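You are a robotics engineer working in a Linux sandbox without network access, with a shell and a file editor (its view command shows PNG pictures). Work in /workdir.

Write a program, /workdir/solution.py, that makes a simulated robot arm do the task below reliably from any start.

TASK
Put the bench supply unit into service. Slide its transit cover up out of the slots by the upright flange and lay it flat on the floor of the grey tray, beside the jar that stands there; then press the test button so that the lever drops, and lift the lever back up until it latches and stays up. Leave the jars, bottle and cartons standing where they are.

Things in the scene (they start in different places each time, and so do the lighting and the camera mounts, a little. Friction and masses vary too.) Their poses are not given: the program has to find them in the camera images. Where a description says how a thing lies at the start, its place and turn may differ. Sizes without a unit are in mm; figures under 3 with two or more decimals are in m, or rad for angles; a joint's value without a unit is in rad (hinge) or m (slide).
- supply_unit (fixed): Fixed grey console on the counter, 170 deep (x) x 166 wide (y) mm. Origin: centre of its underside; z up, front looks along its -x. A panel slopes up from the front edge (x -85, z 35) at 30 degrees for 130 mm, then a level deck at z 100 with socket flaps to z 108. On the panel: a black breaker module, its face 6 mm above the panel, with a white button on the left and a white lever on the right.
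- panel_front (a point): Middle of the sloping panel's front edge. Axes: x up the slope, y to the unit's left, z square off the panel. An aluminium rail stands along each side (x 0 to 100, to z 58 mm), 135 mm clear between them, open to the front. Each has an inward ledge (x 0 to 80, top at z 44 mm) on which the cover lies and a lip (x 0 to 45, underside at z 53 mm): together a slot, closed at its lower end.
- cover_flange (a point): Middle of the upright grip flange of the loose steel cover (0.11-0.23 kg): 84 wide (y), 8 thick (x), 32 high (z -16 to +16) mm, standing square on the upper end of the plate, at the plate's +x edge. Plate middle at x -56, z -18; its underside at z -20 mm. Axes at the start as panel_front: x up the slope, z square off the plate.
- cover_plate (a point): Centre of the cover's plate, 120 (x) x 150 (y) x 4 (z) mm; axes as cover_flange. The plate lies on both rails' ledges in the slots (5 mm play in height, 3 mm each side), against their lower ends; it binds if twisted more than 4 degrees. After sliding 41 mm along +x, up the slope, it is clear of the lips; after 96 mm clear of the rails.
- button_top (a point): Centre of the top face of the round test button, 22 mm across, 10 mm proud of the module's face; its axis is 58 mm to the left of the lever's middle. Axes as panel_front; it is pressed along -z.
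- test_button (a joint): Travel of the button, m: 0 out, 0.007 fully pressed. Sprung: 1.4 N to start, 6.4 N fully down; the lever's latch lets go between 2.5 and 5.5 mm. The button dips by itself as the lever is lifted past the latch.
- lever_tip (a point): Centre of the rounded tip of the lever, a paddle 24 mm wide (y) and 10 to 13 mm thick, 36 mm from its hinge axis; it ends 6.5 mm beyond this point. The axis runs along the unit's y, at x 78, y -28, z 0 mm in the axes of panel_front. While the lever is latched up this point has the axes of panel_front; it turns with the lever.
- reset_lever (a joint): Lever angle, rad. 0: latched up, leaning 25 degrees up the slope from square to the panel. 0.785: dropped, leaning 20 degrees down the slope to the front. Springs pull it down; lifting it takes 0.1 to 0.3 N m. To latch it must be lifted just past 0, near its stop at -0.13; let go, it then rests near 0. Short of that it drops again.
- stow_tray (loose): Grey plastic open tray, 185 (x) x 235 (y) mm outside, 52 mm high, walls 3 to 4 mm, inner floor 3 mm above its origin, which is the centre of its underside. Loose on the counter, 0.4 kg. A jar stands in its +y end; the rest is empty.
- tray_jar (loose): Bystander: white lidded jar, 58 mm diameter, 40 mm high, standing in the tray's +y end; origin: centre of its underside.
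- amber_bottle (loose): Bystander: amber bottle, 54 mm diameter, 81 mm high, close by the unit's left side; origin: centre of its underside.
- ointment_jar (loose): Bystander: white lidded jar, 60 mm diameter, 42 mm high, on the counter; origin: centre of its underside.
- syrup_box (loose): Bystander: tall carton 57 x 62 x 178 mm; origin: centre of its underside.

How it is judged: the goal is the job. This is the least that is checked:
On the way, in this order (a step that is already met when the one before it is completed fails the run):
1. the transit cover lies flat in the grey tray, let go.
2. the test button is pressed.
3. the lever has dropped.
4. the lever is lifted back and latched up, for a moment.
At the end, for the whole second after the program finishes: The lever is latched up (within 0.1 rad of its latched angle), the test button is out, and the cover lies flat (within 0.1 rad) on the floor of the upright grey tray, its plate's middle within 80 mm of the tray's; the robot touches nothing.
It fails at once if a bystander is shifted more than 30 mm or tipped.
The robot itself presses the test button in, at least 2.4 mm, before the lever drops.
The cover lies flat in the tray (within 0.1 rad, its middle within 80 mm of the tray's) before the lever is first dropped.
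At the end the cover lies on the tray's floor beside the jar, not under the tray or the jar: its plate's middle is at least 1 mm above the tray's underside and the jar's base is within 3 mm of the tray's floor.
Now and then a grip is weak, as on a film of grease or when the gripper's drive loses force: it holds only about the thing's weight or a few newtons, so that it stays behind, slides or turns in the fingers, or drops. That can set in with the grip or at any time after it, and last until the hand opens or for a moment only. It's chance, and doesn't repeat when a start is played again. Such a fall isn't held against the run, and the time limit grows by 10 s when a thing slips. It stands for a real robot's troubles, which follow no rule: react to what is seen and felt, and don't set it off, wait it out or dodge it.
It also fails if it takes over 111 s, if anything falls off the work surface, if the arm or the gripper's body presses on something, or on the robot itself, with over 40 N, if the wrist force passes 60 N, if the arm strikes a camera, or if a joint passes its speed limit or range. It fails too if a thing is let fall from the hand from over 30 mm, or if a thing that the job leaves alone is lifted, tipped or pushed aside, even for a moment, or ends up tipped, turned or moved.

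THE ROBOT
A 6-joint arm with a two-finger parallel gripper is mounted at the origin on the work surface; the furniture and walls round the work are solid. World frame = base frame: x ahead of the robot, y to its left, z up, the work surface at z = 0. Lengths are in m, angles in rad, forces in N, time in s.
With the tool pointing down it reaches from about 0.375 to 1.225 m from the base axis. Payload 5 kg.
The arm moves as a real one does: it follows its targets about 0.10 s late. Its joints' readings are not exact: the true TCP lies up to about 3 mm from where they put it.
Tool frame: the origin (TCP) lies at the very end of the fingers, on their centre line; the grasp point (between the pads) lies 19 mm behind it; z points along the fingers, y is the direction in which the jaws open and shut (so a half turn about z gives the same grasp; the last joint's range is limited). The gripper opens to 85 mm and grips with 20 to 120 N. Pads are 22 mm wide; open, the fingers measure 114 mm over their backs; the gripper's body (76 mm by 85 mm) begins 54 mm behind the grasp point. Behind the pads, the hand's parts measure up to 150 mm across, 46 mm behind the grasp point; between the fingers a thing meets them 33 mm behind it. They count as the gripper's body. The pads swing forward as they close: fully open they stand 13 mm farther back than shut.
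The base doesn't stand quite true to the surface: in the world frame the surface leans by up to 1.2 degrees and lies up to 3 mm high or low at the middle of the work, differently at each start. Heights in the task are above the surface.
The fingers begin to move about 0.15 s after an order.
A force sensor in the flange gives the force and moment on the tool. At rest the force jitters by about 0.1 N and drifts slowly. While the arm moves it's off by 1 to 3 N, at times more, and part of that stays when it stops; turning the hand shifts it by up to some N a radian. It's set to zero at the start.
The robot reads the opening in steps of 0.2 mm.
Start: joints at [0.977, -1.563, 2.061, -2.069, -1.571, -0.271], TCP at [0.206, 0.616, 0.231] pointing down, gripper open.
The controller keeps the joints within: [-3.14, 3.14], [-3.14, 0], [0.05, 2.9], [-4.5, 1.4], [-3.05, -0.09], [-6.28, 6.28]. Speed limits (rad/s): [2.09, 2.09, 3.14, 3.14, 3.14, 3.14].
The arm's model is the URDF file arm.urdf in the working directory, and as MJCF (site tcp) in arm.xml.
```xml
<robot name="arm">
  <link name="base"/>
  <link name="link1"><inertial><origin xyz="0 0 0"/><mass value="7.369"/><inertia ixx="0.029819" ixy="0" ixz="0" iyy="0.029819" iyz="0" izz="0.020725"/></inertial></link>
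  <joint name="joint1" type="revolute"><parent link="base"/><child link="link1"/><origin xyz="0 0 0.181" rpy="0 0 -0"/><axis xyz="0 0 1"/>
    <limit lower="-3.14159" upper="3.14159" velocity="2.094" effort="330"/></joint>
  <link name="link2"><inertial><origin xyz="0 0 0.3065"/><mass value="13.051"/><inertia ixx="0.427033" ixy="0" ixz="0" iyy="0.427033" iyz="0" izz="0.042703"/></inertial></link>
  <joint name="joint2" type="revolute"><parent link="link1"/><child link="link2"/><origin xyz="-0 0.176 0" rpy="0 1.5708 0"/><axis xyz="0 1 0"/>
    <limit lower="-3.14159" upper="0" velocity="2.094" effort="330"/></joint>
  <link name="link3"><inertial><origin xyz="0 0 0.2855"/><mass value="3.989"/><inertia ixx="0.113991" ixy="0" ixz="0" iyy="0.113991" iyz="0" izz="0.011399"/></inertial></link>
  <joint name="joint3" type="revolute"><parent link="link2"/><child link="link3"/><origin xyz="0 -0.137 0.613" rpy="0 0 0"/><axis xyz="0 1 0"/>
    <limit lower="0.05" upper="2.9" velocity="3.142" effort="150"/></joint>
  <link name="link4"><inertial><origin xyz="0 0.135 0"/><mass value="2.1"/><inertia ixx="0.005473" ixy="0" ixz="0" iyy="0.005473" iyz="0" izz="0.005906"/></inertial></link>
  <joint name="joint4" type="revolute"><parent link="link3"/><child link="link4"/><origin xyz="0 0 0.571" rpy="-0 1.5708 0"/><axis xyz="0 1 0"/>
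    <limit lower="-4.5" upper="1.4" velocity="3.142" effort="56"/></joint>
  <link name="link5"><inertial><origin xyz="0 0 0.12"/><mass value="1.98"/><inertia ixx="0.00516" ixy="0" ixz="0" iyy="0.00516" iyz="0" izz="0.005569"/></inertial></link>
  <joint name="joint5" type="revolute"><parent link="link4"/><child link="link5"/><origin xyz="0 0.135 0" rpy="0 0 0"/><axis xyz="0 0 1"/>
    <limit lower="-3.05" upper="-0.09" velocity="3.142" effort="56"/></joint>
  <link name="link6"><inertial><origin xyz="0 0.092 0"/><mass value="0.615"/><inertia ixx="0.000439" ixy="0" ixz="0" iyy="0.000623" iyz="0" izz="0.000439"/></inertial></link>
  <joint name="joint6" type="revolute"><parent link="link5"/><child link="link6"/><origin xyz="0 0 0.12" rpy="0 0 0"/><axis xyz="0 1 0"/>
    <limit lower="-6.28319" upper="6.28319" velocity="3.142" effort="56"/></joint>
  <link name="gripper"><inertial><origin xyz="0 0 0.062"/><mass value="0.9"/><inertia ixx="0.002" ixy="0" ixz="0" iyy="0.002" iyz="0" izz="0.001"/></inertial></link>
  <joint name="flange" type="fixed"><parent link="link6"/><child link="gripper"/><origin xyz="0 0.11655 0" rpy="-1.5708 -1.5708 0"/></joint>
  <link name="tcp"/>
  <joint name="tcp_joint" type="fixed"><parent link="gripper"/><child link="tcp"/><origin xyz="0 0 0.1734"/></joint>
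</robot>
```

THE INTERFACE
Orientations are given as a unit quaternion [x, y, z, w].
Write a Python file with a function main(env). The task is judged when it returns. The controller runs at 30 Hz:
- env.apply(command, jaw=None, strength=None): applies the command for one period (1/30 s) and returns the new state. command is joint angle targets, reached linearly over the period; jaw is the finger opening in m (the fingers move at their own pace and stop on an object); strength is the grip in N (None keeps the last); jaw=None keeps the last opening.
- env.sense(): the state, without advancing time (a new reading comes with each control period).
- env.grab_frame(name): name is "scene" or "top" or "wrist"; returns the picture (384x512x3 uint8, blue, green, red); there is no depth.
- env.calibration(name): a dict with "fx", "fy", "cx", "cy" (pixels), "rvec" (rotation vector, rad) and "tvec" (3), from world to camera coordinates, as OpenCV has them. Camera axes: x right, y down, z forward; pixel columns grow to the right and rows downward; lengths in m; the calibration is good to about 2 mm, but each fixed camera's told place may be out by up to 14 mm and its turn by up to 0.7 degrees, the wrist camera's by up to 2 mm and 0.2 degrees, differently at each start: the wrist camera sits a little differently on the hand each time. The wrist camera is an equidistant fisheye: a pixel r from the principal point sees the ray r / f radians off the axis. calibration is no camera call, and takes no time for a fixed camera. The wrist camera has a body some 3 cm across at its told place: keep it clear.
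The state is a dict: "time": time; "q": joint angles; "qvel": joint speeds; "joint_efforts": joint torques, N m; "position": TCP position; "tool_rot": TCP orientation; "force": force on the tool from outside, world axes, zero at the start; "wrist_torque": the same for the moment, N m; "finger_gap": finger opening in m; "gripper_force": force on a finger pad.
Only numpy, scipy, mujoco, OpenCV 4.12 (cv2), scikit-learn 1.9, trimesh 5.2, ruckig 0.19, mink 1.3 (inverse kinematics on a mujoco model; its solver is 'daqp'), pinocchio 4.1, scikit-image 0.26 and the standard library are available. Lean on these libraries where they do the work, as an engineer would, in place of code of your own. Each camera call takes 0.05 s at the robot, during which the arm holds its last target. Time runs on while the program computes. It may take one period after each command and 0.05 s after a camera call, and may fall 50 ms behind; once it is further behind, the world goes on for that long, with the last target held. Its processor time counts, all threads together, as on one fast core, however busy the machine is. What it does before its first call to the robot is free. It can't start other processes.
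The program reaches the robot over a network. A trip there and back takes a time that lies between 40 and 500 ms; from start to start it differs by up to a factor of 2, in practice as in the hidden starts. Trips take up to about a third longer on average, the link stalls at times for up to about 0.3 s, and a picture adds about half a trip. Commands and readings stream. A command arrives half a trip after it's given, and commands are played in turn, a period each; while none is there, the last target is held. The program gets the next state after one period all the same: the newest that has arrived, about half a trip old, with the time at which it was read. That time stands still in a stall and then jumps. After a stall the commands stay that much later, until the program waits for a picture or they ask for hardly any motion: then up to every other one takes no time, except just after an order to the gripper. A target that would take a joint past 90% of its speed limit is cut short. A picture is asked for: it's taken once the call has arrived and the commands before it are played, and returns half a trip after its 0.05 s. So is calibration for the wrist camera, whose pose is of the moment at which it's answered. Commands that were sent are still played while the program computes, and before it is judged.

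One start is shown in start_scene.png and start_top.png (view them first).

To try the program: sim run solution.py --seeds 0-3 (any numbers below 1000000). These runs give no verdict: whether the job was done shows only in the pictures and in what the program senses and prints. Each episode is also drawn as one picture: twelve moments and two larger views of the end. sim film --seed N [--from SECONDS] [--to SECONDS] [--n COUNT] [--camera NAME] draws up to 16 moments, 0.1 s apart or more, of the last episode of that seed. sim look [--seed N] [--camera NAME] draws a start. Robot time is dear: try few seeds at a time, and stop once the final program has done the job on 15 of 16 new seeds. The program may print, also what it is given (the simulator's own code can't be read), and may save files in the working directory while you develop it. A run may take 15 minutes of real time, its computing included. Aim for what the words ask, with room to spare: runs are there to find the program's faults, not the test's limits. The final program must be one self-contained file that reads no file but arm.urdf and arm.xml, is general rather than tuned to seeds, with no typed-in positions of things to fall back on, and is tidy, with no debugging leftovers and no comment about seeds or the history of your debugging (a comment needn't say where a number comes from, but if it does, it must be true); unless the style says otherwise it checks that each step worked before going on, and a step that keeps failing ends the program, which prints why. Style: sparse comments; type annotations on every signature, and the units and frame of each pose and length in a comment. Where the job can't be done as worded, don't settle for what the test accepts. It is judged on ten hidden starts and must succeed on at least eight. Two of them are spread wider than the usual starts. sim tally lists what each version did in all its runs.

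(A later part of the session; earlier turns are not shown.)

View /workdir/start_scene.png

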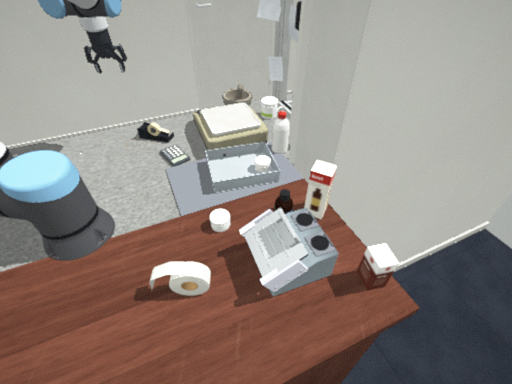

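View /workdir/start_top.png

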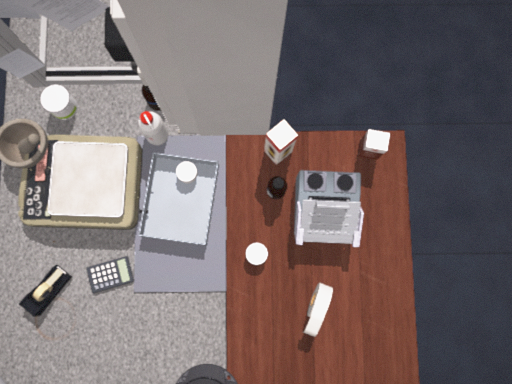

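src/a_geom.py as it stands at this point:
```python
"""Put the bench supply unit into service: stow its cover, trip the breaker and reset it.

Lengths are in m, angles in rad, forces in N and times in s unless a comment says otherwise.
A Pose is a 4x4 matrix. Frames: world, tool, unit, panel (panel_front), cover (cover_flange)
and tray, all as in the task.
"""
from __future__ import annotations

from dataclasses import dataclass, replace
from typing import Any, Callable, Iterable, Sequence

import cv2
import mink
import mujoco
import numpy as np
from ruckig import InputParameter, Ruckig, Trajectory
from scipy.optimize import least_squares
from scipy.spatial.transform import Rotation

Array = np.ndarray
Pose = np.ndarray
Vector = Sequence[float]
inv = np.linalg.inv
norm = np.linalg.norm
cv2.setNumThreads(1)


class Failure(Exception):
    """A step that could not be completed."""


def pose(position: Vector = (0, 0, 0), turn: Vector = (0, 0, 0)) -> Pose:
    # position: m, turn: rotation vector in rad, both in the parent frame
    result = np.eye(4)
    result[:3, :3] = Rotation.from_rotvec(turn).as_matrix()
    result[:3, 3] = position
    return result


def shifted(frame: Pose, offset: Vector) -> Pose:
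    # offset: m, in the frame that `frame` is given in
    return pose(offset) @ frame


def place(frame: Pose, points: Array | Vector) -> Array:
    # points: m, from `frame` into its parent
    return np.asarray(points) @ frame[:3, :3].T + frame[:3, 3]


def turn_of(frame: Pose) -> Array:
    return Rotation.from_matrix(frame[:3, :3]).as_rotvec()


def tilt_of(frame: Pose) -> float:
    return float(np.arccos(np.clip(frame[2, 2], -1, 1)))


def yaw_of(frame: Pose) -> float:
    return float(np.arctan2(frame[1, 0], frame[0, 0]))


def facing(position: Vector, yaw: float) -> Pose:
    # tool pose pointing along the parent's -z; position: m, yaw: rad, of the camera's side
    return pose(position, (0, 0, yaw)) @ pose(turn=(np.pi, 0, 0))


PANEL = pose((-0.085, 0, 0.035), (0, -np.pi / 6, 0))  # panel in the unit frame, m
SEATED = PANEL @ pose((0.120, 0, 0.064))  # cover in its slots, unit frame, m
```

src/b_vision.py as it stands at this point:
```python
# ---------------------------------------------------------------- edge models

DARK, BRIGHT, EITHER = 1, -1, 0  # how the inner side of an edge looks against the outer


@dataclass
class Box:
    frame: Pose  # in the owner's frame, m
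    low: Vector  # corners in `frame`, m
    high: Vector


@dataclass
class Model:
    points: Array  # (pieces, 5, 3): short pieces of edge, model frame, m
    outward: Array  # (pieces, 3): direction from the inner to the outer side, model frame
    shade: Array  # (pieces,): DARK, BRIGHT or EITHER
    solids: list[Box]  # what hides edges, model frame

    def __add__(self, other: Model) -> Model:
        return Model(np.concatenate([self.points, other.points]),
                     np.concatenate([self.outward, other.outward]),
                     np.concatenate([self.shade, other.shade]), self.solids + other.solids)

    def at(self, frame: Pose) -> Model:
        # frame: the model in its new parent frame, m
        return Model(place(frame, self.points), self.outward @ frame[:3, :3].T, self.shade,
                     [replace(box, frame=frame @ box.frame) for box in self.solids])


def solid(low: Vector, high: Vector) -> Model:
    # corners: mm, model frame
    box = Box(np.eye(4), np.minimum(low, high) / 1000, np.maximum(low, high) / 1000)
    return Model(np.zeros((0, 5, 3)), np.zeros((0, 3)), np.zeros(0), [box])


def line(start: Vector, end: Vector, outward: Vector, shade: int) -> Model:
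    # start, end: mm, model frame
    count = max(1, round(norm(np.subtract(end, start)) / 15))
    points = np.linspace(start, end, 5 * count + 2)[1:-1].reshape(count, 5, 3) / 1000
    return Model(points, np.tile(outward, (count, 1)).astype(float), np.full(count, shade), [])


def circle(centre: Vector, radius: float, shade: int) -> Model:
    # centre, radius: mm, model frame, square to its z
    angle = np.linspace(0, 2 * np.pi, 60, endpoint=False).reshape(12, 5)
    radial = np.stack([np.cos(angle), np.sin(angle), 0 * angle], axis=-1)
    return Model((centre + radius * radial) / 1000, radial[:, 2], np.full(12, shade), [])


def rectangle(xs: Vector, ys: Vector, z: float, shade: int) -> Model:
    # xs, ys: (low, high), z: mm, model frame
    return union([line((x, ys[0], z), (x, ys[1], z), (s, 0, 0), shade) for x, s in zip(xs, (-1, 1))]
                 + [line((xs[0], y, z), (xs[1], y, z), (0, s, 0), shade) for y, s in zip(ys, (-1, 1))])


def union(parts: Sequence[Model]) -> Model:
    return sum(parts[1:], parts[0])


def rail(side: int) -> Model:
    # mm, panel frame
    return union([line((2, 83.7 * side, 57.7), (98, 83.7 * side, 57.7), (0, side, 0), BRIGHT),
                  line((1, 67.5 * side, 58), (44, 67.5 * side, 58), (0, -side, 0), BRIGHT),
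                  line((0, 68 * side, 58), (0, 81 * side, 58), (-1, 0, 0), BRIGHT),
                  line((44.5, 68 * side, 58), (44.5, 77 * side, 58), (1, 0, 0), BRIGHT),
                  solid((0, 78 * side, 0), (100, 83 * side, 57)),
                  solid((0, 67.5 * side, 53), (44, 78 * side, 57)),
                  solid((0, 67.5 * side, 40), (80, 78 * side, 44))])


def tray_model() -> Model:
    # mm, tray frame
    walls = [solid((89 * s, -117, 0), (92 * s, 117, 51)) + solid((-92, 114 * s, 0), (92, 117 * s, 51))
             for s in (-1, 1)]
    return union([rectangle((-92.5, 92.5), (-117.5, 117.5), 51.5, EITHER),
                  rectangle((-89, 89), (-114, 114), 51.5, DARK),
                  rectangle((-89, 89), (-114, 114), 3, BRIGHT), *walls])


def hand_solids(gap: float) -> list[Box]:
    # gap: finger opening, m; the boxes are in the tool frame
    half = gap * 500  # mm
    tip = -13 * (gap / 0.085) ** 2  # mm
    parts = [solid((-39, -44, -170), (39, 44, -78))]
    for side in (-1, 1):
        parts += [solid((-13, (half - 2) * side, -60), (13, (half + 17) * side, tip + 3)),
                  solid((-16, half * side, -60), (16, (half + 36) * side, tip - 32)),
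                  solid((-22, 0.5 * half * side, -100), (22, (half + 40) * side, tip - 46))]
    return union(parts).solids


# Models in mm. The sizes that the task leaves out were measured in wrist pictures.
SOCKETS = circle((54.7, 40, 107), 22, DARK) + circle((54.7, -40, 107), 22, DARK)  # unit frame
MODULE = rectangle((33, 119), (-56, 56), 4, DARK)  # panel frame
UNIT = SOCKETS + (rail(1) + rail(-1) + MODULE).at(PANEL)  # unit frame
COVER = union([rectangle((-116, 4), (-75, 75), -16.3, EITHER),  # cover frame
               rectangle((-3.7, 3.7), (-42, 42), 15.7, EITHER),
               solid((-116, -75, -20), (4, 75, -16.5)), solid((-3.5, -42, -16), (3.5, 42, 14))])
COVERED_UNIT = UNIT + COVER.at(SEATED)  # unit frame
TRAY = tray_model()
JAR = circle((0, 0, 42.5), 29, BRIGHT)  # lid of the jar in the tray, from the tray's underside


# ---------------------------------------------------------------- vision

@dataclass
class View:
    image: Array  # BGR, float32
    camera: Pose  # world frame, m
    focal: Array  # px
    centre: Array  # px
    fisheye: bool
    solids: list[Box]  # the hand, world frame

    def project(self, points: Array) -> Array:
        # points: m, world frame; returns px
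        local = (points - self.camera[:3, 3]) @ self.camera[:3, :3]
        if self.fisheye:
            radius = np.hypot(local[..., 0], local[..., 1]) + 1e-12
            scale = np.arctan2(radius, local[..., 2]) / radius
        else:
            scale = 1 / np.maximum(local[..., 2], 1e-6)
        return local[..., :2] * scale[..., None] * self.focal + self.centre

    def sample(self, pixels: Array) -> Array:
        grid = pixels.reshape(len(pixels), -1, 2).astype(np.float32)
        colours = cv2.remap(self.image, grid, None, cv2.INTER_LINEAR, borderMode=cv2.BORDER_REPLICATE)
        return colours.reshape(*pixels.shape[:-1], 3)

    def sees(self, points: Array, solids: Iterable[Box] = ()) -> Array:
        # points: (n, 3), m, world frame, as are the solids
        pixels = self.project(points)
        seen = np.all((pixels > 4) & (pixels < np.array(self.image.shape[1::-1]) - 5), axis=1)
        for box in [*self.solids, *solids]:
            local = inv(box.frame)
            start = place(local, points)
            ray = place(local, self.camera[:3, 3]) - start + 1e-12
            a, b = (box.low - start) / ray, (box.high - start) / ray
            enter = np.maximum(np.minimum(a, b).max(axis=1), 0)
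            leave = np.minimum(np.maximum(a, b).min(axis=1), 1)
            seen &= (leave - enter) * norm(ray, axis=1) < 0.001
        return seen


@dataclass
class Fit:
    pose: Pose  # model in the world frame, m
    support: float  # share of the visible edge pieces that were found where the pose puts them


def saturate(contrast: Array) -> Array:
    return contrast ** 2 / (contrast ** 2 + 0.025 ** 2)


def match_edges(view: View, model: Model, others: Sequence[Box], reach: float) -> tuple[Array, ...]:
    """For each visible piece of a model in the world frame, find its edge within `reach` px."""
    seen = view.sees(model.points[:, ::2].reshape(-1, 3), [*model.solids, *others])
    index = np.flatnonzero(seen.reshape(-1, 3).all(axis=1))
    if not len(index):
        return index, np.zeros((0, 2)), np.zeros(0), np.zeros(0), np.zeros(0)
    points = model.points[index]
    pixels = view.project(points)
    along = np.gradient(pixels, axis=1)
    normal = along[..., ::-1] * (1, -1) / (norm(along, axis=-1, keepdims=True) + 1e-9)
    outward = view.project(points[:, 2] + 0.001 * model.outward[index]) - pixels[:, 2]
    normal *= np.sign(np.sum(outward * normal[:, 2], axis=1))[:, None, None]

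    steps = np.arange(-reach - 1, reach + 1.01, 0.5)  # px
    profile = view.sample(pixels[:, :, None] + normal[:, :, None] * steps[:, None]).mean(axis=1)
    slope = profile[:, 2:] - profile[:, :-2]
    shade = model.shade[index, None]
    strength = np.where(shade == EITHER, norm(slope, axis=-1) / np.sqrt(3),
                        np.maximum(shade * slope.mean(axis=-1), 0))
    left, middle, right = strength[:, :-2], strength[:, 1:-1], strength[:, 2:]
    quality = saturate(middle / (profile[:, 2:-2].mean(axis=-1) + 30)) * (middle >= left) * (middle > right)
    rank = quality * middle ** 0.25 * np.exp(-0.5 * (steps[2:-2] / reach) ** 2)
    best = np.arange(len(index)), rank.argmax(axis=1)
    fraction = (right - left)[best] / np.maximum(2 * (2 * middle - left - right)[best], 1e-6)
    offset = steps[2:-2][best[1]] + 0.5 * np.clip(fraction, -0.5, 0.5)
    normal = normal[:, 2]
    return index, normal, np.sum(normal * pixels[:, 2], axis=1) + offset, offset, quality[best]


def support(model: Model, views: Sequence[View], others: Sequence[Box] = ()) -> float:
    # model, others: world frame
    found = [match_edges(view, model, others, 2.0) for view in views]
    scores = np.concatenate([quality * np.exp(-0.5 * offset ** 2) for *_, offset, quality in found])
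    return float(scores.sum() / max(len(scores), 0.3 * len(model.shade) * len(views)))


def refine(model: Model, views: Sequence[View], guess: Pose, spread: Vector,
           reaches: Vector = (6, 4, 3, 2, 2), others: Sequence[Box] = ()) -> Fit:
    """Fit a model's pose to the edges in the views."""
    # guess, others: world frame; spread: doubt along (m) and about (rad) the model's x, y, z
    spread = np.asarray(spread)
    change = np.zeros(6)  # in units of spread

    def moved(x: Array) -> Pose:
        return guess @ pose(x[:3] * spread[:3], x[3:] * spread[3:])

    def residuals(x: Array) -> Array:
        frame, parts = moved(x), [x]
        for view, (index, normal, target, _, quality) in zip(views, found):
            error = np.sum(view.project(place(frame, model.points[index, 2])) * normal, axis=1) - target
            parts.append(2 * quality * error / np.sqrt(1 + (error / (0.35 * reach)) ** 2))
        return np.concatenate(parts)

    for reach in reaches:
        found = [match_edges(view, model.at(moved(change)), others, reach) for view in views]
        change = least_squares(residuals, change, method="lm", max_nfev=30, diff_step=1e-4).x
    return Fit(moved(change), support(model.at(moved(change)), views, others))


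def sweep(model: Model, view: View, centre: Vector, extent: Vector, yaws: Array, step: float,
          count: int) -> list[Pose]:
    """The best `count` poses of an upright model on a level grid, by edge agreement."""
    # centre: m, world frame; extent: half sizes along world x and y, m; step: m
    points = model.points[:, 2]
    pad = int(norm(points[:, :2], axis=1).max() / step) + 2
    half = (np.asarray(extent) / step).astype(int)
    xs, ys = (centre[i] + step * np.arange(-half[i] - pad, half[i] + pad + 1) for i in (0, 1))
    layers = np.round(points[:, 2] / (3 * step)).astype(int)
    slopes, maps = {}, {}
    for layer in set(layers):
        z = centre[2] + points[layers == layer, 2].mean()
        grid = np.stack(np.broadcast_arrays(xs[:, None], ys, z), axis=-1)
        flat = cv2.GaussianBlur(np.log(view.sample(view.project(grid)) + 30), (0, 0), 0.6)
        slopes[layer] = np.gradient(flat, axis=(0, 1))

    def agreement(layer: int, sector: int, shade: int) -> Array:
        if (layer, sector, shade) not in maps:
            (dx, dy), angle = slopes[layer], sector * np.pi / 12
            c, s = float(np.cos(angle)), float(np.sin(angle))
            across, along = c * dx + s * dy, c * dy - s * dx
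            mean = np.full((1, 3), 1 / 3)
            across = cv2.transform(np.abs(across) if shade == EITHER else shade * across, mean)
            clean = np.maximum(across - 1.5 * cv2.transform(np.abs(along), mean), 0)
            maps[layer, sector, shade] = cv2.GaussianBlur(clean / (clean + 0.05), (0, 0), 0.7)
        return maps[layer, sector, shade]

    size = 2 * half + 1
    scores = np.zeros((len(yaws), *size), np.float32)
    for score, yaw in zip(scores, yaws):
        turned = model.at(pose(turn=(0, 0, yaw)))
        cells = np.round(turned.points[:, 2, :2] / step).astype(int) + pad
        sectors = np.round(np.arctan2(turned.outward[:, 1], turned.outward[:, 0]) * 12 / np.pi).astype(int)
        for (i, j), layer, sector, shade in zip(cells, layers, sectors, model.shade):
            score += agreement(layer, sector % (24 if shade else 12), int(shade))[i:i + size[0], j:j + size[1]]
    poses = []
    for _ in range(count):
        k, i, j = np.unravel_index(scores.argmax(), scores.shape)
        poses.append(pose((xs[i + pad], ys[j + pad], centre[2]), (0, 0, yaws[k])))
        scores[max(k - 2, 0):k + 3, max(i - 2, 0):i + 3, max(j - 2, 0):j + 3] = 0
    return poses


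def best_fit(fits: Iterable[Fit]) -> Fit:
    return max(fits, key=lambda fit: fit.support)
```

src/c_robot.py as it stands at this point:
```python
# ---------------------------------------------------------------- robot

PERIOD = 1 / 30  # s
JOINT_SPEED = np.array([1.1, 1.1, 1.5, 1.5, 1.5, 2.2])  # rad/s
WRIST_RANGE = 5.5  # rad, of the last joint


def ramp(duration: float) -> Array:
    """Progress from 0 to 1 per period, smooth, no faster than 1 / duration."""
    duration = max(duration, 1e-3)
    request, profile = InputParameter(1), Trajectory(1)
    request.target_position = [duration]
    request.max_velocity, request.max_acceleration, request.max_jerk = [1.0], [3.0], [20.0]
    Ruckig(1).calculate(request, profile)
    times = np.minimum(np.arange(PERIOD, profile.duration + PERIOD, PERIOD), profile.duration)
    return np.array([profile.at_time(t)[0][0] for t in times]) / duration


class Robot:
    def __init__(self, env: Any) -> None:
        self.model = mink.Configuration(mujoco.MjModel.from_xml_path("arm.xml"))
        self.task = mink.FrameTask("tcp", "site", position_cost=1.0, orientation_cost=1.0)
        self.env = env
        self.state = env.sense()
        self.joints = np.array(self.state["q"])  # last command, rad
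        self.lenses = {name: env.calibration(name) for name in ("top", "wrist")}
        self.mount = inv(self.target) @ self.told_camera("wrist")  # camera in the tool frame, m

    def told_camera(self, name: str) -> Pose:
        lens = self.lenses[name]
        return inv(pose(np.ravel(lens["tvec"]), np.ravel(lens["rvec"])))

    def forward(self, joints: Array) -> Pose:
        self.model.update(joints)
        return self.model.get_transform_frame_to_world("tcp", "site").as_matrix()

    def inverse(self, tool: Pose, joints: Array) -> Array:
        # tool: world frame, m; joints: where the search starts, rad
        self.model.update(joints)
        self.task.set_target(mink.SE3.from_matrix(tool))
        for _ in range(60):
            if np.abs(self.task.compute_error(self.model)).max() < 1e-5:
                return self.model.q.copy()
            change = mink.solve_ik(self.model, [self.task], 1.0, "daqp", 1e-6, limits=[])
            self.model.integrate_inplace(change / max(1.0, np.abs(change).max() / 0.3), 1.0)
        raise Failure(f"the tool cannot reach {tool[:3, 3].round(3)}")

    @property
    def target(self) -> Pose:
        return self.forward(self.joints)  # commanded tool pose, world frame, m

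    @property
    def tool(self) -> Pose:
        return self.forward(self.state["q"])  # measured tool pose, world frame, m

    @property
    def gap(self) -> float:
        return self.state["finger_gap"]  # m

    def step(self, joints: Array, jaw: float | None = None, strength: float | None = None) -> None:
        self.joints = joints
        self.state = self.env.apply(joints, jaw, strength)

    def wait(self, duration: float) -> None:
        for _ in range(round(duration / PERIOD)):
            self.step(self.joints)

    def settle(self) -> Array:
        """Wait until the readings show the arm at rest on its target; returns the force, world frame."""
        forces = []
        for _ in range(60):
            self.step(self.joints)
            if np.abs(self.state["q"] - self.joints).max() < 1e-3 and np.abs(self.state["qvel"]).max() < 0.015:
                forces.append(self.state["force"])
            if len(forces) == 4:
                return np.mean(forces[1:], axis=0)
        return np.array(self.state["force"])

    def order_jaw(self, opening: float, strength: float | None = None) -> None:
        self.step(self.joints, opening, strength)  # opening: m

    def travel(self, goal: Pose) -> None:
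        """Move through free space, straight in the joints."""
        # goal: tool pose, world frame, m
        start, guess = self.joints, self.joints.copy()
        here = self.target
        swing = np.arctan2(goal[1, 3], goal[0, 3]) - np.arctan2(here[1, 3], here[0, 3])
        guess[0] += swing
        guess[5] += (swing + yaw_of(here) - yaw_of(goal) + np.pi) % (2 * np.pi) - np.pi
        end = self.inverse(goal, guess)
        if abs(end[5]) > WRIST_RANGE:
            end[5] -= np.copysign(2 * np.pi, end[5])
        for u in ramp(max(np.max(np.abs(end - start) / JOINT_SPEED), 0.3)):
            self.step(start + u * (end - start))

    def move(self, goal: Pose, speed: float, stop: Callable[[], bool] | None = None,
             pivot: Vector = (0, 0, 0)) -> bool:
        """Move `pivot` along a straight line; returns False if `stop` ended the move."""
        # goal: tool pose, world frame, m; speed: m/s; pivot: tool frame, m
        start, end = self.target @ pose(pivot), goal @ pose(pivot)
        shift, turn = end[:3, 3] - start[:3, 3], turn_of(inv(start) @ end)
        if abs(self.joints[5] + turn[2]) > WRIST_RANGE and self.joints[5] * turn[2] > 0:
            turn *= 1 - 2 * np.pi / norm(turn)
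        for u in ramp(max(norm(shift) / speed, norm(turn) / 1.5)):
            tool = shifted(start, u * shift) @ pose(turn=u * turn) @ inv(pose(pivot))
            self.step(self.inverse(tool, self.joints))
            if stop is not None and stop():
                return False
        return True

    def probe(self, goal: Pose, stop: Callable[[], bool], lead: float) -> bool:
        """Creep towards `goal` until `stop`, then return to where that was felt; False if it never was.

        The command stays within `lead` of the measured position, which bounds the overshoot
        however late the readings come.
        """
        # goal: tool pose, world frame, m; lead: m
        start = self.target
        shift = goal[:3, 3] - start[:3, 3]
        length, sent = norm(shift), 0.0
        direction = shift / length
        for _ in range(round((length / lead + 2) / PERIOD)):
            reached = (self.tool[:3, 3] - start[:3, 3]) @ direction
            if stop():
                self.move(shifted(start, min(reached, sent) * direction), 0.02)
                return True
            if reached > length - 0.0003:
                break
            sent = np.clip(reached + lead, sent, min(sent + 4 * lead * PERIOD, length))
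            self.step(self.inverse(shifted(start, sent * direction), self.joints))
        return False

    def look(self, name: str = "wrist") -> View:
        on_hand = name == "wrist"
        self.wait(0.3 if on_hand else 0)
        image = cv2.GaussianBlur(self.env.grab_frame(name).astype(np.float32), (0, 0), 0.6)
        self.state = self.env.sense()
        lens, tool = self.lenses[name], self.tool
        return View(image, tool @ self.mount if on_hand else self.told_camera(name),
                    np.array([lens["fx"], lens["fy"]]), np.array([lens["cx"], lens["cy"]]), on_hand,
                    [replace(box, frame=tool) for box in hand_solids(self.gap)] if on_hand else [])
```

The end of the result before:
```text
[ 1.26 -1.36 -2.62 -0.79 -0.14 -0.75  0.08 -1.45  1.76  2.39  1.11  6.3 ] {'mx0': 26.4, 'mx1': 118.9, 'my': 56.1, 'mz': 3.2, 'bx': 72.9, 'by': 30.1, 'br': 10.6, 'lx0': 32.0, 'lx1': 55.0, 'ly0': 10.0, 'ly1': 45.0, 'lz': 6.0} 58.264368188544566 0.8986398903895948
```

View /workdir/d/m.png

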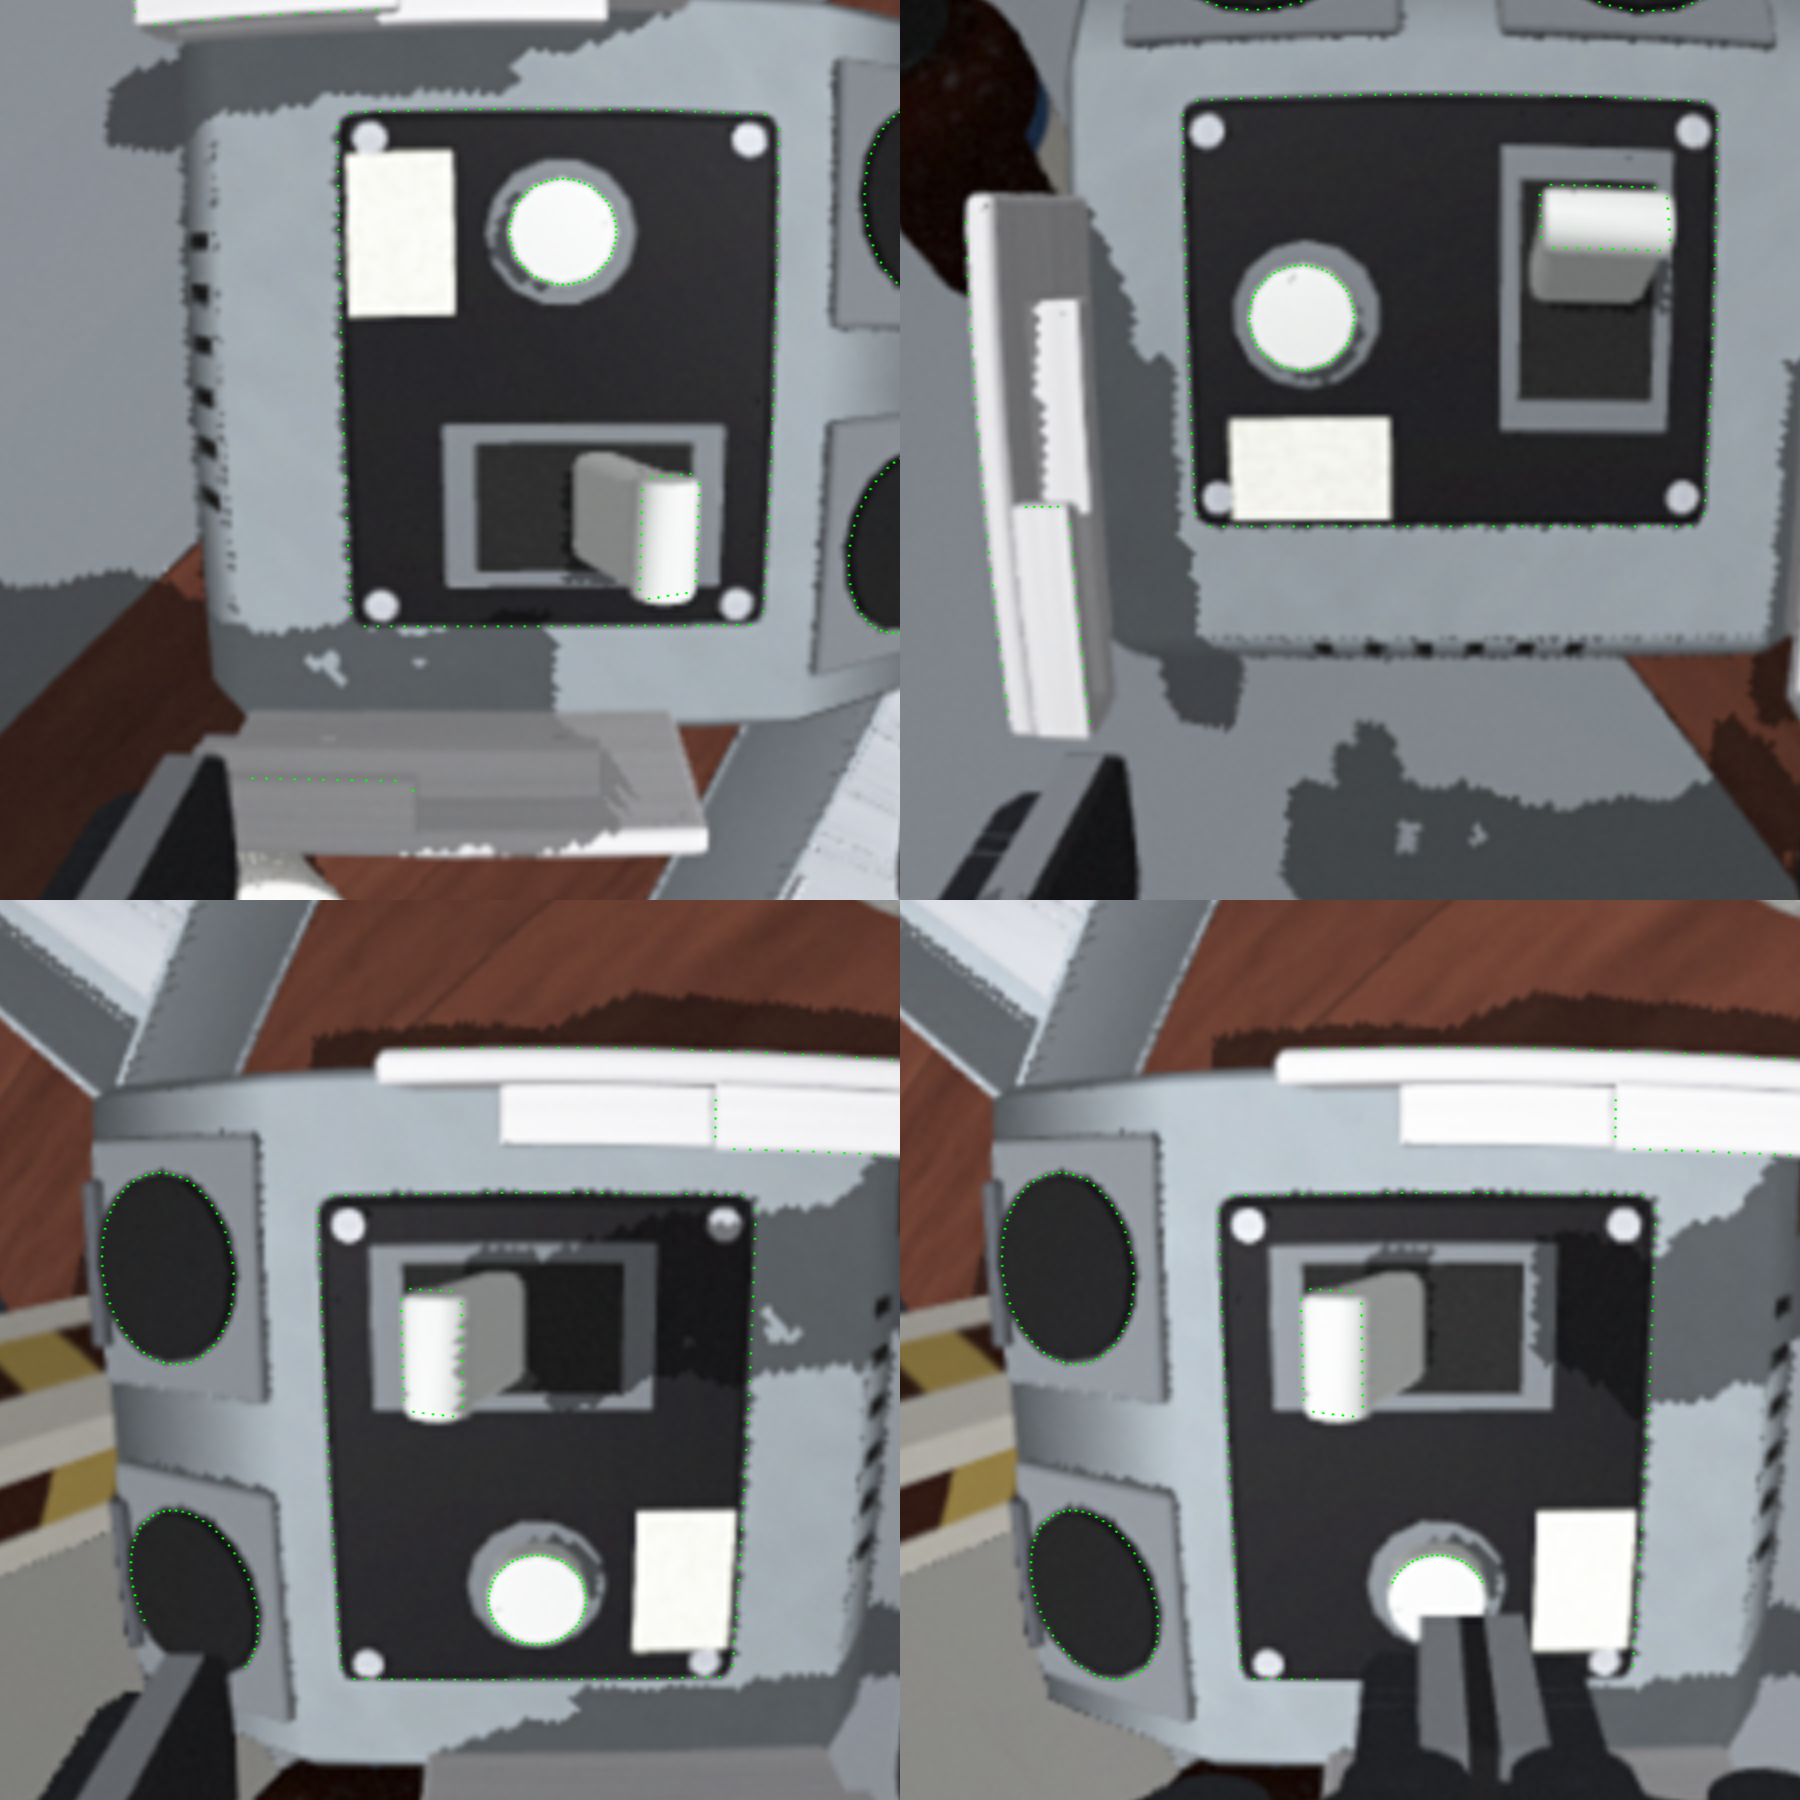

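```bash
cd /workdir; python - <<'E'
s=open('src/a_geom.py').read()
s=s.replace("from typing import","from functools import cache\nfrom typing import")
open('src/a_geom.py','w').write(s)
s=open('src/b_vision.py').read()
s=s.replace("rectangle((33, 119), (-56, 56), 4, DARK)","rectangle((26.5, 118.7), (-56, 56), 3.5, DARK)")
s=s.replace("""               solid((-116, -75, -20)""","""               line((-4, -34, -15.8), (-4, 34, -15.8), (-1, 0, 0), EITHER),
               solid((-116, -75, -20)""")
s=s.replace("TRAY = tray_model()","""BARE_UNIT = UNIT + circle((72.5, 30, 16), 10.7, BRIGHT).at(PANEL)  # unit frame
LEVER = rectangle((-6.5, 6.5), (-12, 12), 37, BRIGHT)  # its tip, from the hinge, z along the lever
TRAY = tray_model()""")
a=s.index("def sweep(");b=s.index("def best_fit")
s=s[:a]+'''def sweep(model: Model, views: Sequence[View], centre: Vector, extent: Vector, turns: Sequence[Pose],
          step: float, count: int) -> list[Pose]:
    """The `count` distinct poses on a grid at which a model's edges agree best with the views."""
    # centre, extent (half sizes), step: m, world frame; turns: the orientations to try
    cell = step * np.array([1, 1, 2])
    half = (np.asarray(extent) / cell).astype(int)
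    size = 2 * half + 1
    pad = int(norm(model.points, axis=-1).max() / step) + 2
    xs, ys = (centre[i] + step * np.arange(-half[i] - pad, half[i] + pad + 1) for i in (0, 1))
    mean = np.full((1, 3), 1 / 3)

    @cache
    def slopes(layer: int) -> list[tuple[Array, Array]]:
        grid = np.stack(np.broadcast_arrays(xs[:, None], ys, centre[2] + layer * cell[2]), axis=-1)
        flat = [cv2.GaussianBlur(np.log(view.sample(view.project(grid)) + 30), (0, 0), 0.6) for view in views]
        return [np.gradient(image, axis=(0, 1)) for image in flat]

    @cache
    def plane(layer: int, sector: int, shade: int) -> Array:
        c, s, total = float(np.cos(sector * np.pi / 12)), float(np.sin(sector * np.pi / 12)), 0
        for dx, dy in slopes(layer):
            across, along = c * dx + s * dy, c * dy - s * dx
            across = cv2.transform(np.abs(across) if shade == EITHER else shade * across, mean)
            clean = np.maximum(across - 1.5 * cv2.transform(np.abs(along), mean), 0)
            total = total + clean / (clean + 0.03)
        return (cv2.GaussianBlur(total, (0, 0), 0.7) * (100 / len(views))).astype(np.int16)

    @cache
    def volume(layer: int, sector: int, shade: int) -> Array:
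        return np.stack([plane(layer + k, sector, shade) for k in range(-half[2], half[2] + 1)])

    peaks = []
    for turn in turns:
        cells = np.round(place(turn, model.points[:, 2]) / cell).astype(int) + (pad, pad, 0)
        outward = place(turn, model.outward)
        sectors = np.round(np.arctan2(outward[:, 1], outward[:, 0]) * 12 / np.pi).astype(int)
        score = np.zeros((size[2], size[0], size[1]), np.int16)
        for (i, j, layer), sector, shade in zip(cells.tolist(), sectors.tolist(), model.shade.tolist()):
            score += volume(layer, sector % (24 if shade else 12), shade)[:, i:i + size[0], j:j + size[1]]
        for _ in range(max(2, count // len(turns) + 1)):
            k, i, j = np.unravel_index(score.argmax(), score.shape)
            peaks.append((score[k, i, j], centre + ((i, j, k) - half) * cell, turn))
            score[:, max(i - 2, 0):i + 3, max(j - 2, 0):j + 3] = 0

    poses: list[Pose] = []
    for _, position, turn in sorted(peaks, key=lambda peak: -peak[0]):
        if len(poses) < count and not any(norm(kept[:3, 3] - position) < 2.9 * step
                                          and norm(kept[:3, :3] - turn[:3, :3]) < 0.2 for kept in poses):
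            poses.append(shifted(turn, position))
    return poses


def upright(yaws: Iterable[float]) -> list[Pose]:
    return [pose(turn=(0, 0, yaw)) for yaw in yaws]


'''+s[b:]
open('src/b_vision.py','w').write(s)
s=open('src/c_robot.py').read()
s=s.replace("def travel(","def swing(").replace("Move through free space, straight in the joints.","Swing round the base, straight in the joints.")
open('src/c_robot.py','w').write(s)
E
cat > src/d_job.py <<'E'
# ---------------------------------------------------------------- the job

PLATE = np.array([-0.056, 0, -0.018])  # middle of the plate, cover frame, m
GRASP = facing((0, 0, -0.010), -np.pi / 2)  # tool in the cover frame, m
BUTTON = np.array([0.0725, 0.030, 0.016])  # top of the button, panel frame, m
HINGE = np.array([0.078, -0.028, 0])  # of the lever, panel frame, m
LEVER_LEAN = np.radians(25)  # of the latched lever
OPEN = 0.085  # m
GRIP = 30.0  # N
CLEAR = 0.24  # height at which the fingertips pass over the cartons, world frame, m
CARRY = 0.205  # the same for the plate

# doubt about a pose: along (m) and about (rad) its x, y and z
ON_COUNTER = (0.01, 0.01, 0.008, 0.008, 0.008, 0.05)
IN_PLANE = (0.01, 0.01, 1e-4, 1e-4, 1e-4, 0.05)
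IN_HAND = (0.002, 0.003, 0.005, 0.05, 0.02, 0.01)
LOOSE = (0.01, 0.01, 0.01, 0.15, 0.15, 0.1)


class Slip(Exception):
    """The cover is no longer held as it should be."""


class Job:
    def __init__(self, env: Any) -> None:
        self.robot = Robot(env)
        self.unit = self.tray = self.cover = np.eye(4)  # world frame, m
        self.jar = np.zeros(3)  # tray frame, m

    def run(self) -> None:
        self.survey()
        self.locate_tray()
        self.locate_unit()
        self.stow_cover()
        self.locate_controls()
        self.trip_breaker()
        self.reset_lever()

    # -- finding things

    def survey(self) -> None:
        """Find the unit and the tray roughly, anywhere in reach ahead of the robot."""
        for _ in range(3):
            views = [self.robot.look("top")]
            unit, tray = (
                best_fit(refine(model, views, guess, IN_PLANE, (3, 2, 2)) for guess in
                         sweep(model, views, (0.6, 0, 0), (0.3, 0.65, 0), upright(np.radians(yaws)), 0.004, 4))
                for model, yaws in ((COVERED_UNIT, np.arange(-100, 101, 4)), (TRAY, np.arange(0, 180, 3))))
            note('survey', unit, tray)  #D
            if min(unit.support, tray.support) > 0.35:
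                self.unit, self.tray = unit.pose, tray.pose
                return
        raise Failure("the top camera does not show both the unit and the tray")

    def hover(self, point: Vector, yaw: float, height: float = CLEAR) -> View:
        """Look down on a point with the camera on the side `yaw` of the hand."""
        # point, height: m, world frame
        self.robot.move(facing((point[0] - 0.03 * np.cos(yaw), point[1] - 0.03 * np.sin(yaw), height), yaw), 0.35)
        return self.robot.look()

    def pin_down(self, model: Model, views: Sequence[View], rough: Pose) -> Fit:
        # rough: world frame, m
        guesses = sweep(model, views, rough[:3, 3], (0.04, 0.04, 0.013),
                        upright(yaw_of(rough) + np.radians([-2, 0, 2])), 0.002, 4)
        return best_fit(refine(model, views, guess, ON_COUNTER, (4, 3, 2, 2)) for guess in guesses)

    def locate_tray(self) -> None:
        centre = self.tray[:3, 3]
        bearing = np.arctan2(centre[1], centre[0])
        radius = np.clip(norm(centre[:2]) - 0.1, 0.42, 0.5)  # m from the base axis
        self.robot.swing(facing((radius * np.cos(bearing), radius * np.sin(bearing), CLEAR + 0.02), bearing))
        views = [self.robot.look()]
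        for turn in (-np.pi / 2, np.pi / 2):
            views.append(self.hover(centre, bearing + turn))
            fit = self.pin_down(TRAY, views, self.tray)
            jar = self.find_jar(views, fit.pose)
            note('tray', fit, jar, place(inv(fit.pose), jar.pose[:3, 3]))  #D
            if fit.support > 0.4 and jar.support > 0.4:
                self.tray = fit.pose
                if place(inv(fit.pose), jar.pose[:3, 3])[1] < 0:
                    self.tray = fit.pose @ pose(turn=(0, 0, np.pi))
                self.jar = place(inv(self.tray), jar.pose[:3, 3])
                return
        raise Failure("the wrist camera does not show the tray and its jar")

    @staticmethod
    def find_jar(views: Sequence[View], tray: Pose) -> Fit:
        # tray: world frame, m
        guesses = sweep(JAR, views, tray[:3, 3], (0.11, 0.11, 0), upright([0]), 0.002, 8)
        inside = [guess for guess in guesses if np.all(np.abs((inv(tray) @ guess)[:2, 3]) < (0.066, 0.091))]
        return best_fit([Fit(tray, 0.0), *(refine(JAR, views, guess, IN_PLANE, (3, 2)) for guess in inside)])

    def locate_unit(self) -> None:
        views = []
        for turn in (-np.pi / 2, 0):
            views.append(self.hover(place(self.unit, (-0.02, 0, 0)), yaw_of(self.unit) + turn, CLEAR + 0.01))
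            fit = self.pin_down(COVERED_UNIT, views, self.unit)
            note('unit', fit)  #D
            if fit.support > 0.45:
                break
        else:
            raise Failure("the wrist camera does not show the unit")
        self.robot.move(fit.pose @ SEATED @ shifted(GRASP, (-0.02, 0.02, 0.08)), 0.25)
        views.append(self.robot.look())
        self.unit = refine(COVERED_UNIT, views, fit.pose, ON_COUNTER, (4, 3, 2, 2)).pose
        self.cover = self.unit @ SEATED
        note('unit2', self.unit, support(COVERED_UNIT.at(self.unit), views))  #D

    # -- the cover

    def stow_cover(self) -> None:
        for _ in range(5):
            try:
                self.grip_cover()
                self.extract_cover()
                self.lay_cover()
                if self.confirm_stowed():
                    return
            except Slip as slip:
                print(f"Slip: {slip}")
            self.find_cover()
            if self.is_stowed():
                return
        raise Failure("the cover could not be brought into the tray")

    def pushed(self, limit: float) -> Callable[[], bool]:
        """A test for a change of more than `limit` N in the force from what it is now, at rest."""
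        rest = self.robot.settle()
        return lambda: norm(self.robot.state["force"] - rest) > limit

    def grip_cover(self) -> None:
        robot = self.robot
        robot.order_jaw(0.03)
        grasp = self.cover @ shifted(GRASP, (0.0015, 0, 0))
        robot.move(grasp @ pose((0, 0, -0.04)), 0.15)
        if not robot.move(grasp, 0.05, self.pushed(10)):
            raise Slip("the fingers met something on the way to the flange")
        for _ in range(3):
            self.close_hand()
            note('grip', robot.gap, robot.state['gripper_force'])  #D
            if not 0.005 < robot.gap < 0.011:
                raise Slip("the fingers missed the flange")
            if robot.state["gripper_force"] > GRIP / 2:
                return
            print("The grip feels weak: gripping again")
            self.open_hand(0.02)
        raise Failure("the gripper does not build up force")

    def close_hand(self) -> None:
        robot = self.robot
        robot.order_jaw(0.0, GRIP)
        for _ in range(75):
            robot.wait(PERIOD)
            if robot.state["gripper_force"] > 2 or robot.gap < 0.002:
                break
        robot.wait(0.3)

    def open_hand(self, opening: float) -> None:
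        self.robot.order_jaw(opening)  # m
        for _ in range(60):
            self.robot.wait(PERIOD)
            if self.robot.gap > opening - 0.003:
                return

    def carry(self, goal: Pose, speed: float, force_limit: float | None = None) -> None:
        """Move the held cover, watching the grip and, if asked, the force."""
        # goal: cover pose, world frame, m; speed: m/s; force_limit: N
        robot = self.robot
        held = inv(robot.target) @ self.cover
        blocked = self.pushed(force_limit) if force_limit else lambda: False
        done = robot.move(goal @ inv(held), speed, lambda: robot.gap < 0.003 or blocked(), place(held, PLATE))
        self.cover = (robot.target if done else robot.tool) @ held
        note('carry', done, robot.gap, robot.state['gripper_force'])  #D
        if robot.gap < 0.003:
            raise Slip("the cover left the fingers")
        if not done:
            robot.move(robot.tool, 0.05)
            raise Slip("the cover caught on something")

    def extract_cover(self) -> None:
        self.cover = self.robot.target @ inv(GRASP)
        seat = self.unit @ SEATED
        offset = (inv(seat) @ self.cover)[:3, 3]  # m, up the slope, across and off the panel
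        if offset[0] < 0.048 and norm(offset[1:]) < 0.01 and tilt_of(inv(seat) @ self.cover) < 0.12:
            self.carry(self.cover @ pose((0.002, 0, 0.0015)), 0.02)
            self.carry(self.cover @ pose((0.048 - offset[0], 0, 0)), 0.04, 15)
            self.carry(self.cover @ pose((0, 0, 0.025)), 0.06, 15)
        else:
            self.carry(shifted(self.cover, (0, 0, 0.06)), 0.05, 15)
        middle = place(self.cover, PLATE)
        self.carry(pose((*middle[:2], CARRY), (0, 0, yaw_of(self.cover))) @ pose(-PLATE), 0.15)

    def berth(self) -> Pose:
        """The cover's place on the tray's floor, world frame, its flange towards the jar."""
        room = (self.jar[1] - 0.029) + 0.114 - 0.120  # m to spare along the tray's y
        return self.tray @ pose((0, -0.114 + 0.35 * room + 0.116, 0.023), (0, 0, np.pi / 2))

    def measure_held_cover(self) -> None:
        robot = self.robot
        held = inv(robot.target) @ self.cover
        views = [robot.look()]
        if robot.gap < 0.003:
            raise Slip("the cover left the fingers")
        fit = refine(COVER, views, robot.tool @ held, IN_HAND)
        if fit.support < 0.6:
            slid = (robot.tool @ held @ pose((0, 0, -drop), (roll, 0, 0))
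                    for drop in (0, 0.008, 0.016, 0.024) for roll in (-0.3, -0.15, 0, 0.15, 0.3))
            fit = best_fit([fit, *(refine(COVER, views, guess, IN_HAND) for guess in slid)])
        note('held', GRASP @ inv(robot.tool) @ fit.pose, fit.support)  #D
        if fit.support > 0.35:
            self.cover = robot.target @ inv(robot.tool) @ fit.pose

    def lay_cover(self) -> None:
        robot = self.robot
        berth = self.berth()
        self.carry(shifted(berth, (0, 0, CARRY - place(berth, PLATE)[2])), 0.3)
        self.carry(shifted(berth, (0, 0, 0.1)), 0.2)
        self.measure_held_cover()
        self.carry(shifted(berth, (0, 0, 0.07)), 0.1)
        self.carry(shifted(berth, (0, 0, 0.02)), 0.05, 8)
        self.measure_held_cover()
        self.carry(berth @ pose((0, 0, 0.005), (0, -0.02, 0)), 0.03, 8)  # far edge first, which gives a little
        start = robot.target
        touched = robot.probe(shifted(start, (0, 0, -0.009)), self.pushed(1.5), 0.0006)
        note('touch', touched, (robot.target - start)[2, 3], robot.gap, robot.state['gripper_force'])  #D
        self.cover = berth
        self.release_cover()

    def release_cover(self) -> None:
        self.open_hand(0.018)
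        self.robot.move(self.robot.target @ pose((0, 0, -0.06)), 0.12)
        self.robot.order_jaw(OPEN)

    def confirm_stowed(self) -> bool:
        robot = self.robot
        robot.move(shifted(robot.target, (0, 0, CLEAR - robot.target[2, 3])), 0.3)
        fit = refine(COVER, [robot.look()], self.cover, (0.005, 0.005, 0.003, 0.03, 0.03, 0.05), (4, 3, 2, 2),
                     TRAY.at(self.tray).solids)
        self.cover = fit.pose
        note('stowed', inv(self.berth()) @ fit.pose, fit.support)  #D
        return fit.support > 0.4 and self.is_stowed()

    def is_stowed(self) -> bool:
        lying = inv(self.tray) @ self.cover
        middle = place(lying, PLATE)  # m, tray frame
        return tilt_of(lying) < 0.1 and middle[2] < 0.014 and norm(middle[:2]) < 0.07

    def find_cover(self) -> None:
        robot = self.robot
        robot.order_jaw(0.018)
        robot.wait(0.5)
        robot.move(robot.target @ pose((0, 0, -0.04)), 0.12)
        robot.order_jaw(OPEN)
        robot.move(shifted(robot.target, (0, 0, max(0, CLEAR - robot.target[2, 3]))), 0.3)
        middle = place(self.cover, PLATE)
        note('lost', self.cover)  #D
        yaw = yaw_of(robot.target)
        for side in (-1, 1, 0):
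            self.hover(middle + 0.08 * side * np.array([-np.sin(yaw), np.cos(yaw), 0]), yaw, 0.28)
        raise Failure("lost")

    # -- the breaker

    def at_panel(self, point: Vector) -> Pose:
        # point: m, panel frame; returns the tool pose, world frame, camera on the lever's side
        return self.unit @ PANEL @ facing(point, -np.pi / 2)

    def locate_controls(self) -> None:
        robot = self.robot
        robot.order_jaw(0.0, 60.0)
        above = self.at_panel((0.07, 0.04, 0.19))
        robot.move(shifted(above, (0, 0, max(0, CLEAR - above[2, 3]))), 0.35)
        views = []
        for height in (0.12, 0.08):
            robot.move(self.at_panel((0.07, 0.05, height)), 0.25)
            views.append(robot.look())
            fit = refine(BARE_UNIT, views, self.unit, (0.004, 0.004, 0.004, 0.005, 0.005, 0.01))
            note('bare', fit, self.lever_angle(views[-1], fit.pose))  #D
            if fit.support > 0.5:
                self.unit = fit.pose
                return
        raise Failure("the wrist camera does not show the breaker")

    @staticmethod
    def lever_angle(view: View, unit: Pose) -> float:
        # unit: world frame, m
        angles = np.arange(-0.15, 0.95, 0.02)
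        scores = []
        for angle in angles:
            lever = LEVER.at(unit @ PANEL @ pose(HINGE, (0, LEVER_LEAN - angle, 0)))
            edge = lever.points.reshape(-1, 3)
            inside = view.sample(view.project(np.stack([edge + k * (edge.mean(axis=0) - edge) for k in (0.3, 0.7)])))
            outside = view.sample(view.project(np.stack([edge - k * (edge.mean(axis=0) - edge) for k in (0.3, 0.5)])))
            scores.append(np.log(inside + 10).mean() - np.log(outside + 10).mean())
        return float(angles[np.argmax(scores)])

    def trip_breaker(self) -> None:
        robot = self.robot
        robot.move(self.at_panel(BUTTON + (0, 0, 0.006)), 0.15)
        pressed = self.pushed(9)
        note('press')  #D
        robot.move(self.at_panel(BUTTON - (0, 0, 0.001)), 0.01, pressed)
        ok = robot.probe(self.at_panel(BUTTON - (0, 0, 0.012)), pressed, 0.0006)
        note('pressed', ok, inv(self.at_panel(BUTTON)) @ robot.tool, self.lever_angle(robot.look(), self.unit))  #D
        robot.move(self.at_panel((0.06, 0.03, 0.07)), 0.1)
        note('lever', self.lever_angle(robot.look(), self.unit))  #D

    def reset_lever(self) -> None:
        robot = self.robot
        robot.move(self.at_panel((0.04, -0.028, 0.06)), 0.15)
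        robot.move(self.at_panel((0.04, -0.028, 0.027)), 0.08)
        pressed = self.pushed(16)
        note('lift')  #D
        robot.move(self.at_panel((0.071, -0.028, 0.027)), 0.025, pressed)
        ok = robot.probe(self.at_panel((0.09, -0.028, 0.027)), pressed, 0.0008)
        note('lifted', ok, inv(self.unit @ PANEL) @ robot.tool, self.lever_angle(robot.look(), self.unit))  #D
        robot.move(self.at_panel((0.06, -0.028, 0.03)), 0.04)
        robot.move(self.at_panel((0.06, 0.03, 0.08)) @ pose(), 0.15)
        note('lever', self.lever_angle(robot.look(), self.unit))  #D


def main(env: Any) -> None:
    try:
        Job(env).run()
        print("Done: the cover is in the tray and the lever is latched up")
    except Failure as failure:
        print(f"Stopped: {failure}")
E
cat > build.sh <<'E'
cat src/[a-d]_*.py d/hook.py > dev.py
cat src/[a-d]_*.py | grep -v '#D$' > solution.py
E
sh build.sh; sim run dev.py --seeds 1-2
```

```text
seed 1: ran (56.83 s, 1.77 s of it while the program computed)
  peaks (forces smoothed over 0.04 s; joint_speed as a share of its limit): {'wrist_N': 27.86, 'joint_speed': 0.54}
  printed:
      0.0 survey [ 518.5 -288.7    0. ][ 0.   0.  16.7] s=0.89 [504.3  30.5  -0. ][  0.   -0.  105.1] s=0.76
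      5.9 tray [514.4  12.8   3.5][  1.    0.3 105.5] s=0.63 [596.9  10.9   3.5][-0.  0.  0.] s=0.61 [-0.024  -0.079   0.0012]
      8.6 unit [ 526.5 -306.7    6.4][-0.1  1.2 16.6] s=0.94
     10.5 unit2 [ 526.1 -306.5    5.8][ 0.1  1.3 16.7] 0.8989
     14.7 grip 0.0074 34.7213
     15.3 carry True 0.0074 34.2344
     17.3 carry True 0.0074 33.9156
     18.7 carry True 0.0074 33.9148
     19.6 carry True 0.0074 33.8713
     21.2 carry True 0.0074 33.8712
     22.1 carry True 0.0074 33.858
     22.4 held [ 1.8 -1.1 -0.3][ 0.5  0.5 -0.5] 0.8075
     23.8 carry True 0.0074 33.8518
     25.7 carry True 0.0074 33.8387
     26.0 held [1.9 0.2 1.3][-0.5 -0.2  0.1] 0.8929
     27.8 carry True 0.0074 33.8591
     29.4 touch True -0.0008 0.0074 34.5039
     32.2 stowed [ 1.2 -0.1 -0.2][-0.3 -0.3 -0.4] 0.6632
     35.3 bare [ 525.6 -306.2    7. ][ 0.1  1.1 16.6] s=0.89 0.03
     37.5 press
     45.2 pressed True [ 0.1 -0.1  7.4][-0.  0. -0.] 0.59
     47.1 lever 0.77
     50.0 lift
     52.2 lifted True [ 49.7 -27.9  26.9][180.   0. -90.] 0.73
     54.8 lever 0.77
    Done: the cover is in the tray and the lever is latched up
    log 498620
seed 2: ran (68.24 s, 1.89 s of it while the program computed)
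  peaks (forces smoothed over 0.04 s; joint_speed as a share of its limit): {'wrist_N': 28.37, 'joint_speed': 0.77}
  printed:
      0.0 survey [548.3 -45.    0. ][  0.    0.  -49.8] s=0.77 [ 515.8 -417.3    0. ][  0.    0.  169.7] s=0.76
      7.2 tray [ 504.  -418.4    3.6][ -0.4   0.5 169.8] s=0.79 [ 529.9 -345.1    3.5][-0.  0. -0.] s=0.73 [-0.0124 -0.0767 -0.0006]
     10.2 unit [536.1 -48.5   6.9][  0.2   0.4 -49.7] s=0.89
     12.4 unit2 [536.2 -47.9   6.7][  0.6   0.5 -49.6] 0.8696
     17.1 grip 0.0074 34.7678
     17.7 carry True 0.0074 34.7556
     19.9 carry True 0.0074 33.5567
     21.4 carry True 0.0074 33.5551
     22.3 carry True 0.0074 33.5435
     24.4 carry True 0.0074 33.5215
     25.4 carry True 0.0074 33.5228
     25.7 held [ 0.   0.7 -0.5][-0.3  0.1 -0. ] 0.8924
     27.1 carry True 0.0074 33.4926
     29.3 carry True 0.0074 33.4949
     29.7 held [ 0.1  0.7 -0.2][-0.1  0.  -0.2] 0.933
     31.5 carry True 0.0074 33.4979
     37.0 touch True -0.0051 0.0074 33.7409
     40.1 stowed [ 0.   1.5 -6.1][-0.6  0.1  0.5] 0.8133
     44.0 bare [536.5 -47.8   7.4][  0.6   0.3 -49.6] s=0.90 0.09
     46.5 press
     55.3 pressed True [-0.  -0.   6.7][ 0. -0. -0.] -0.15
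     57.4 lever 0.77
     60.5 lift
     63.1 lifted True [ 52.  -28.1  26.9][180.  -0. -90.] 0.73
     66.0 lever 0.79
    Done: the cover is in the tray and the lever is latched up
    log 498620
seed 1 drawn, picture: /workdir/pics/film_5_1.png
seed 2 drawn, picture: /workdir/pics/film_5_2.png
2 run
```

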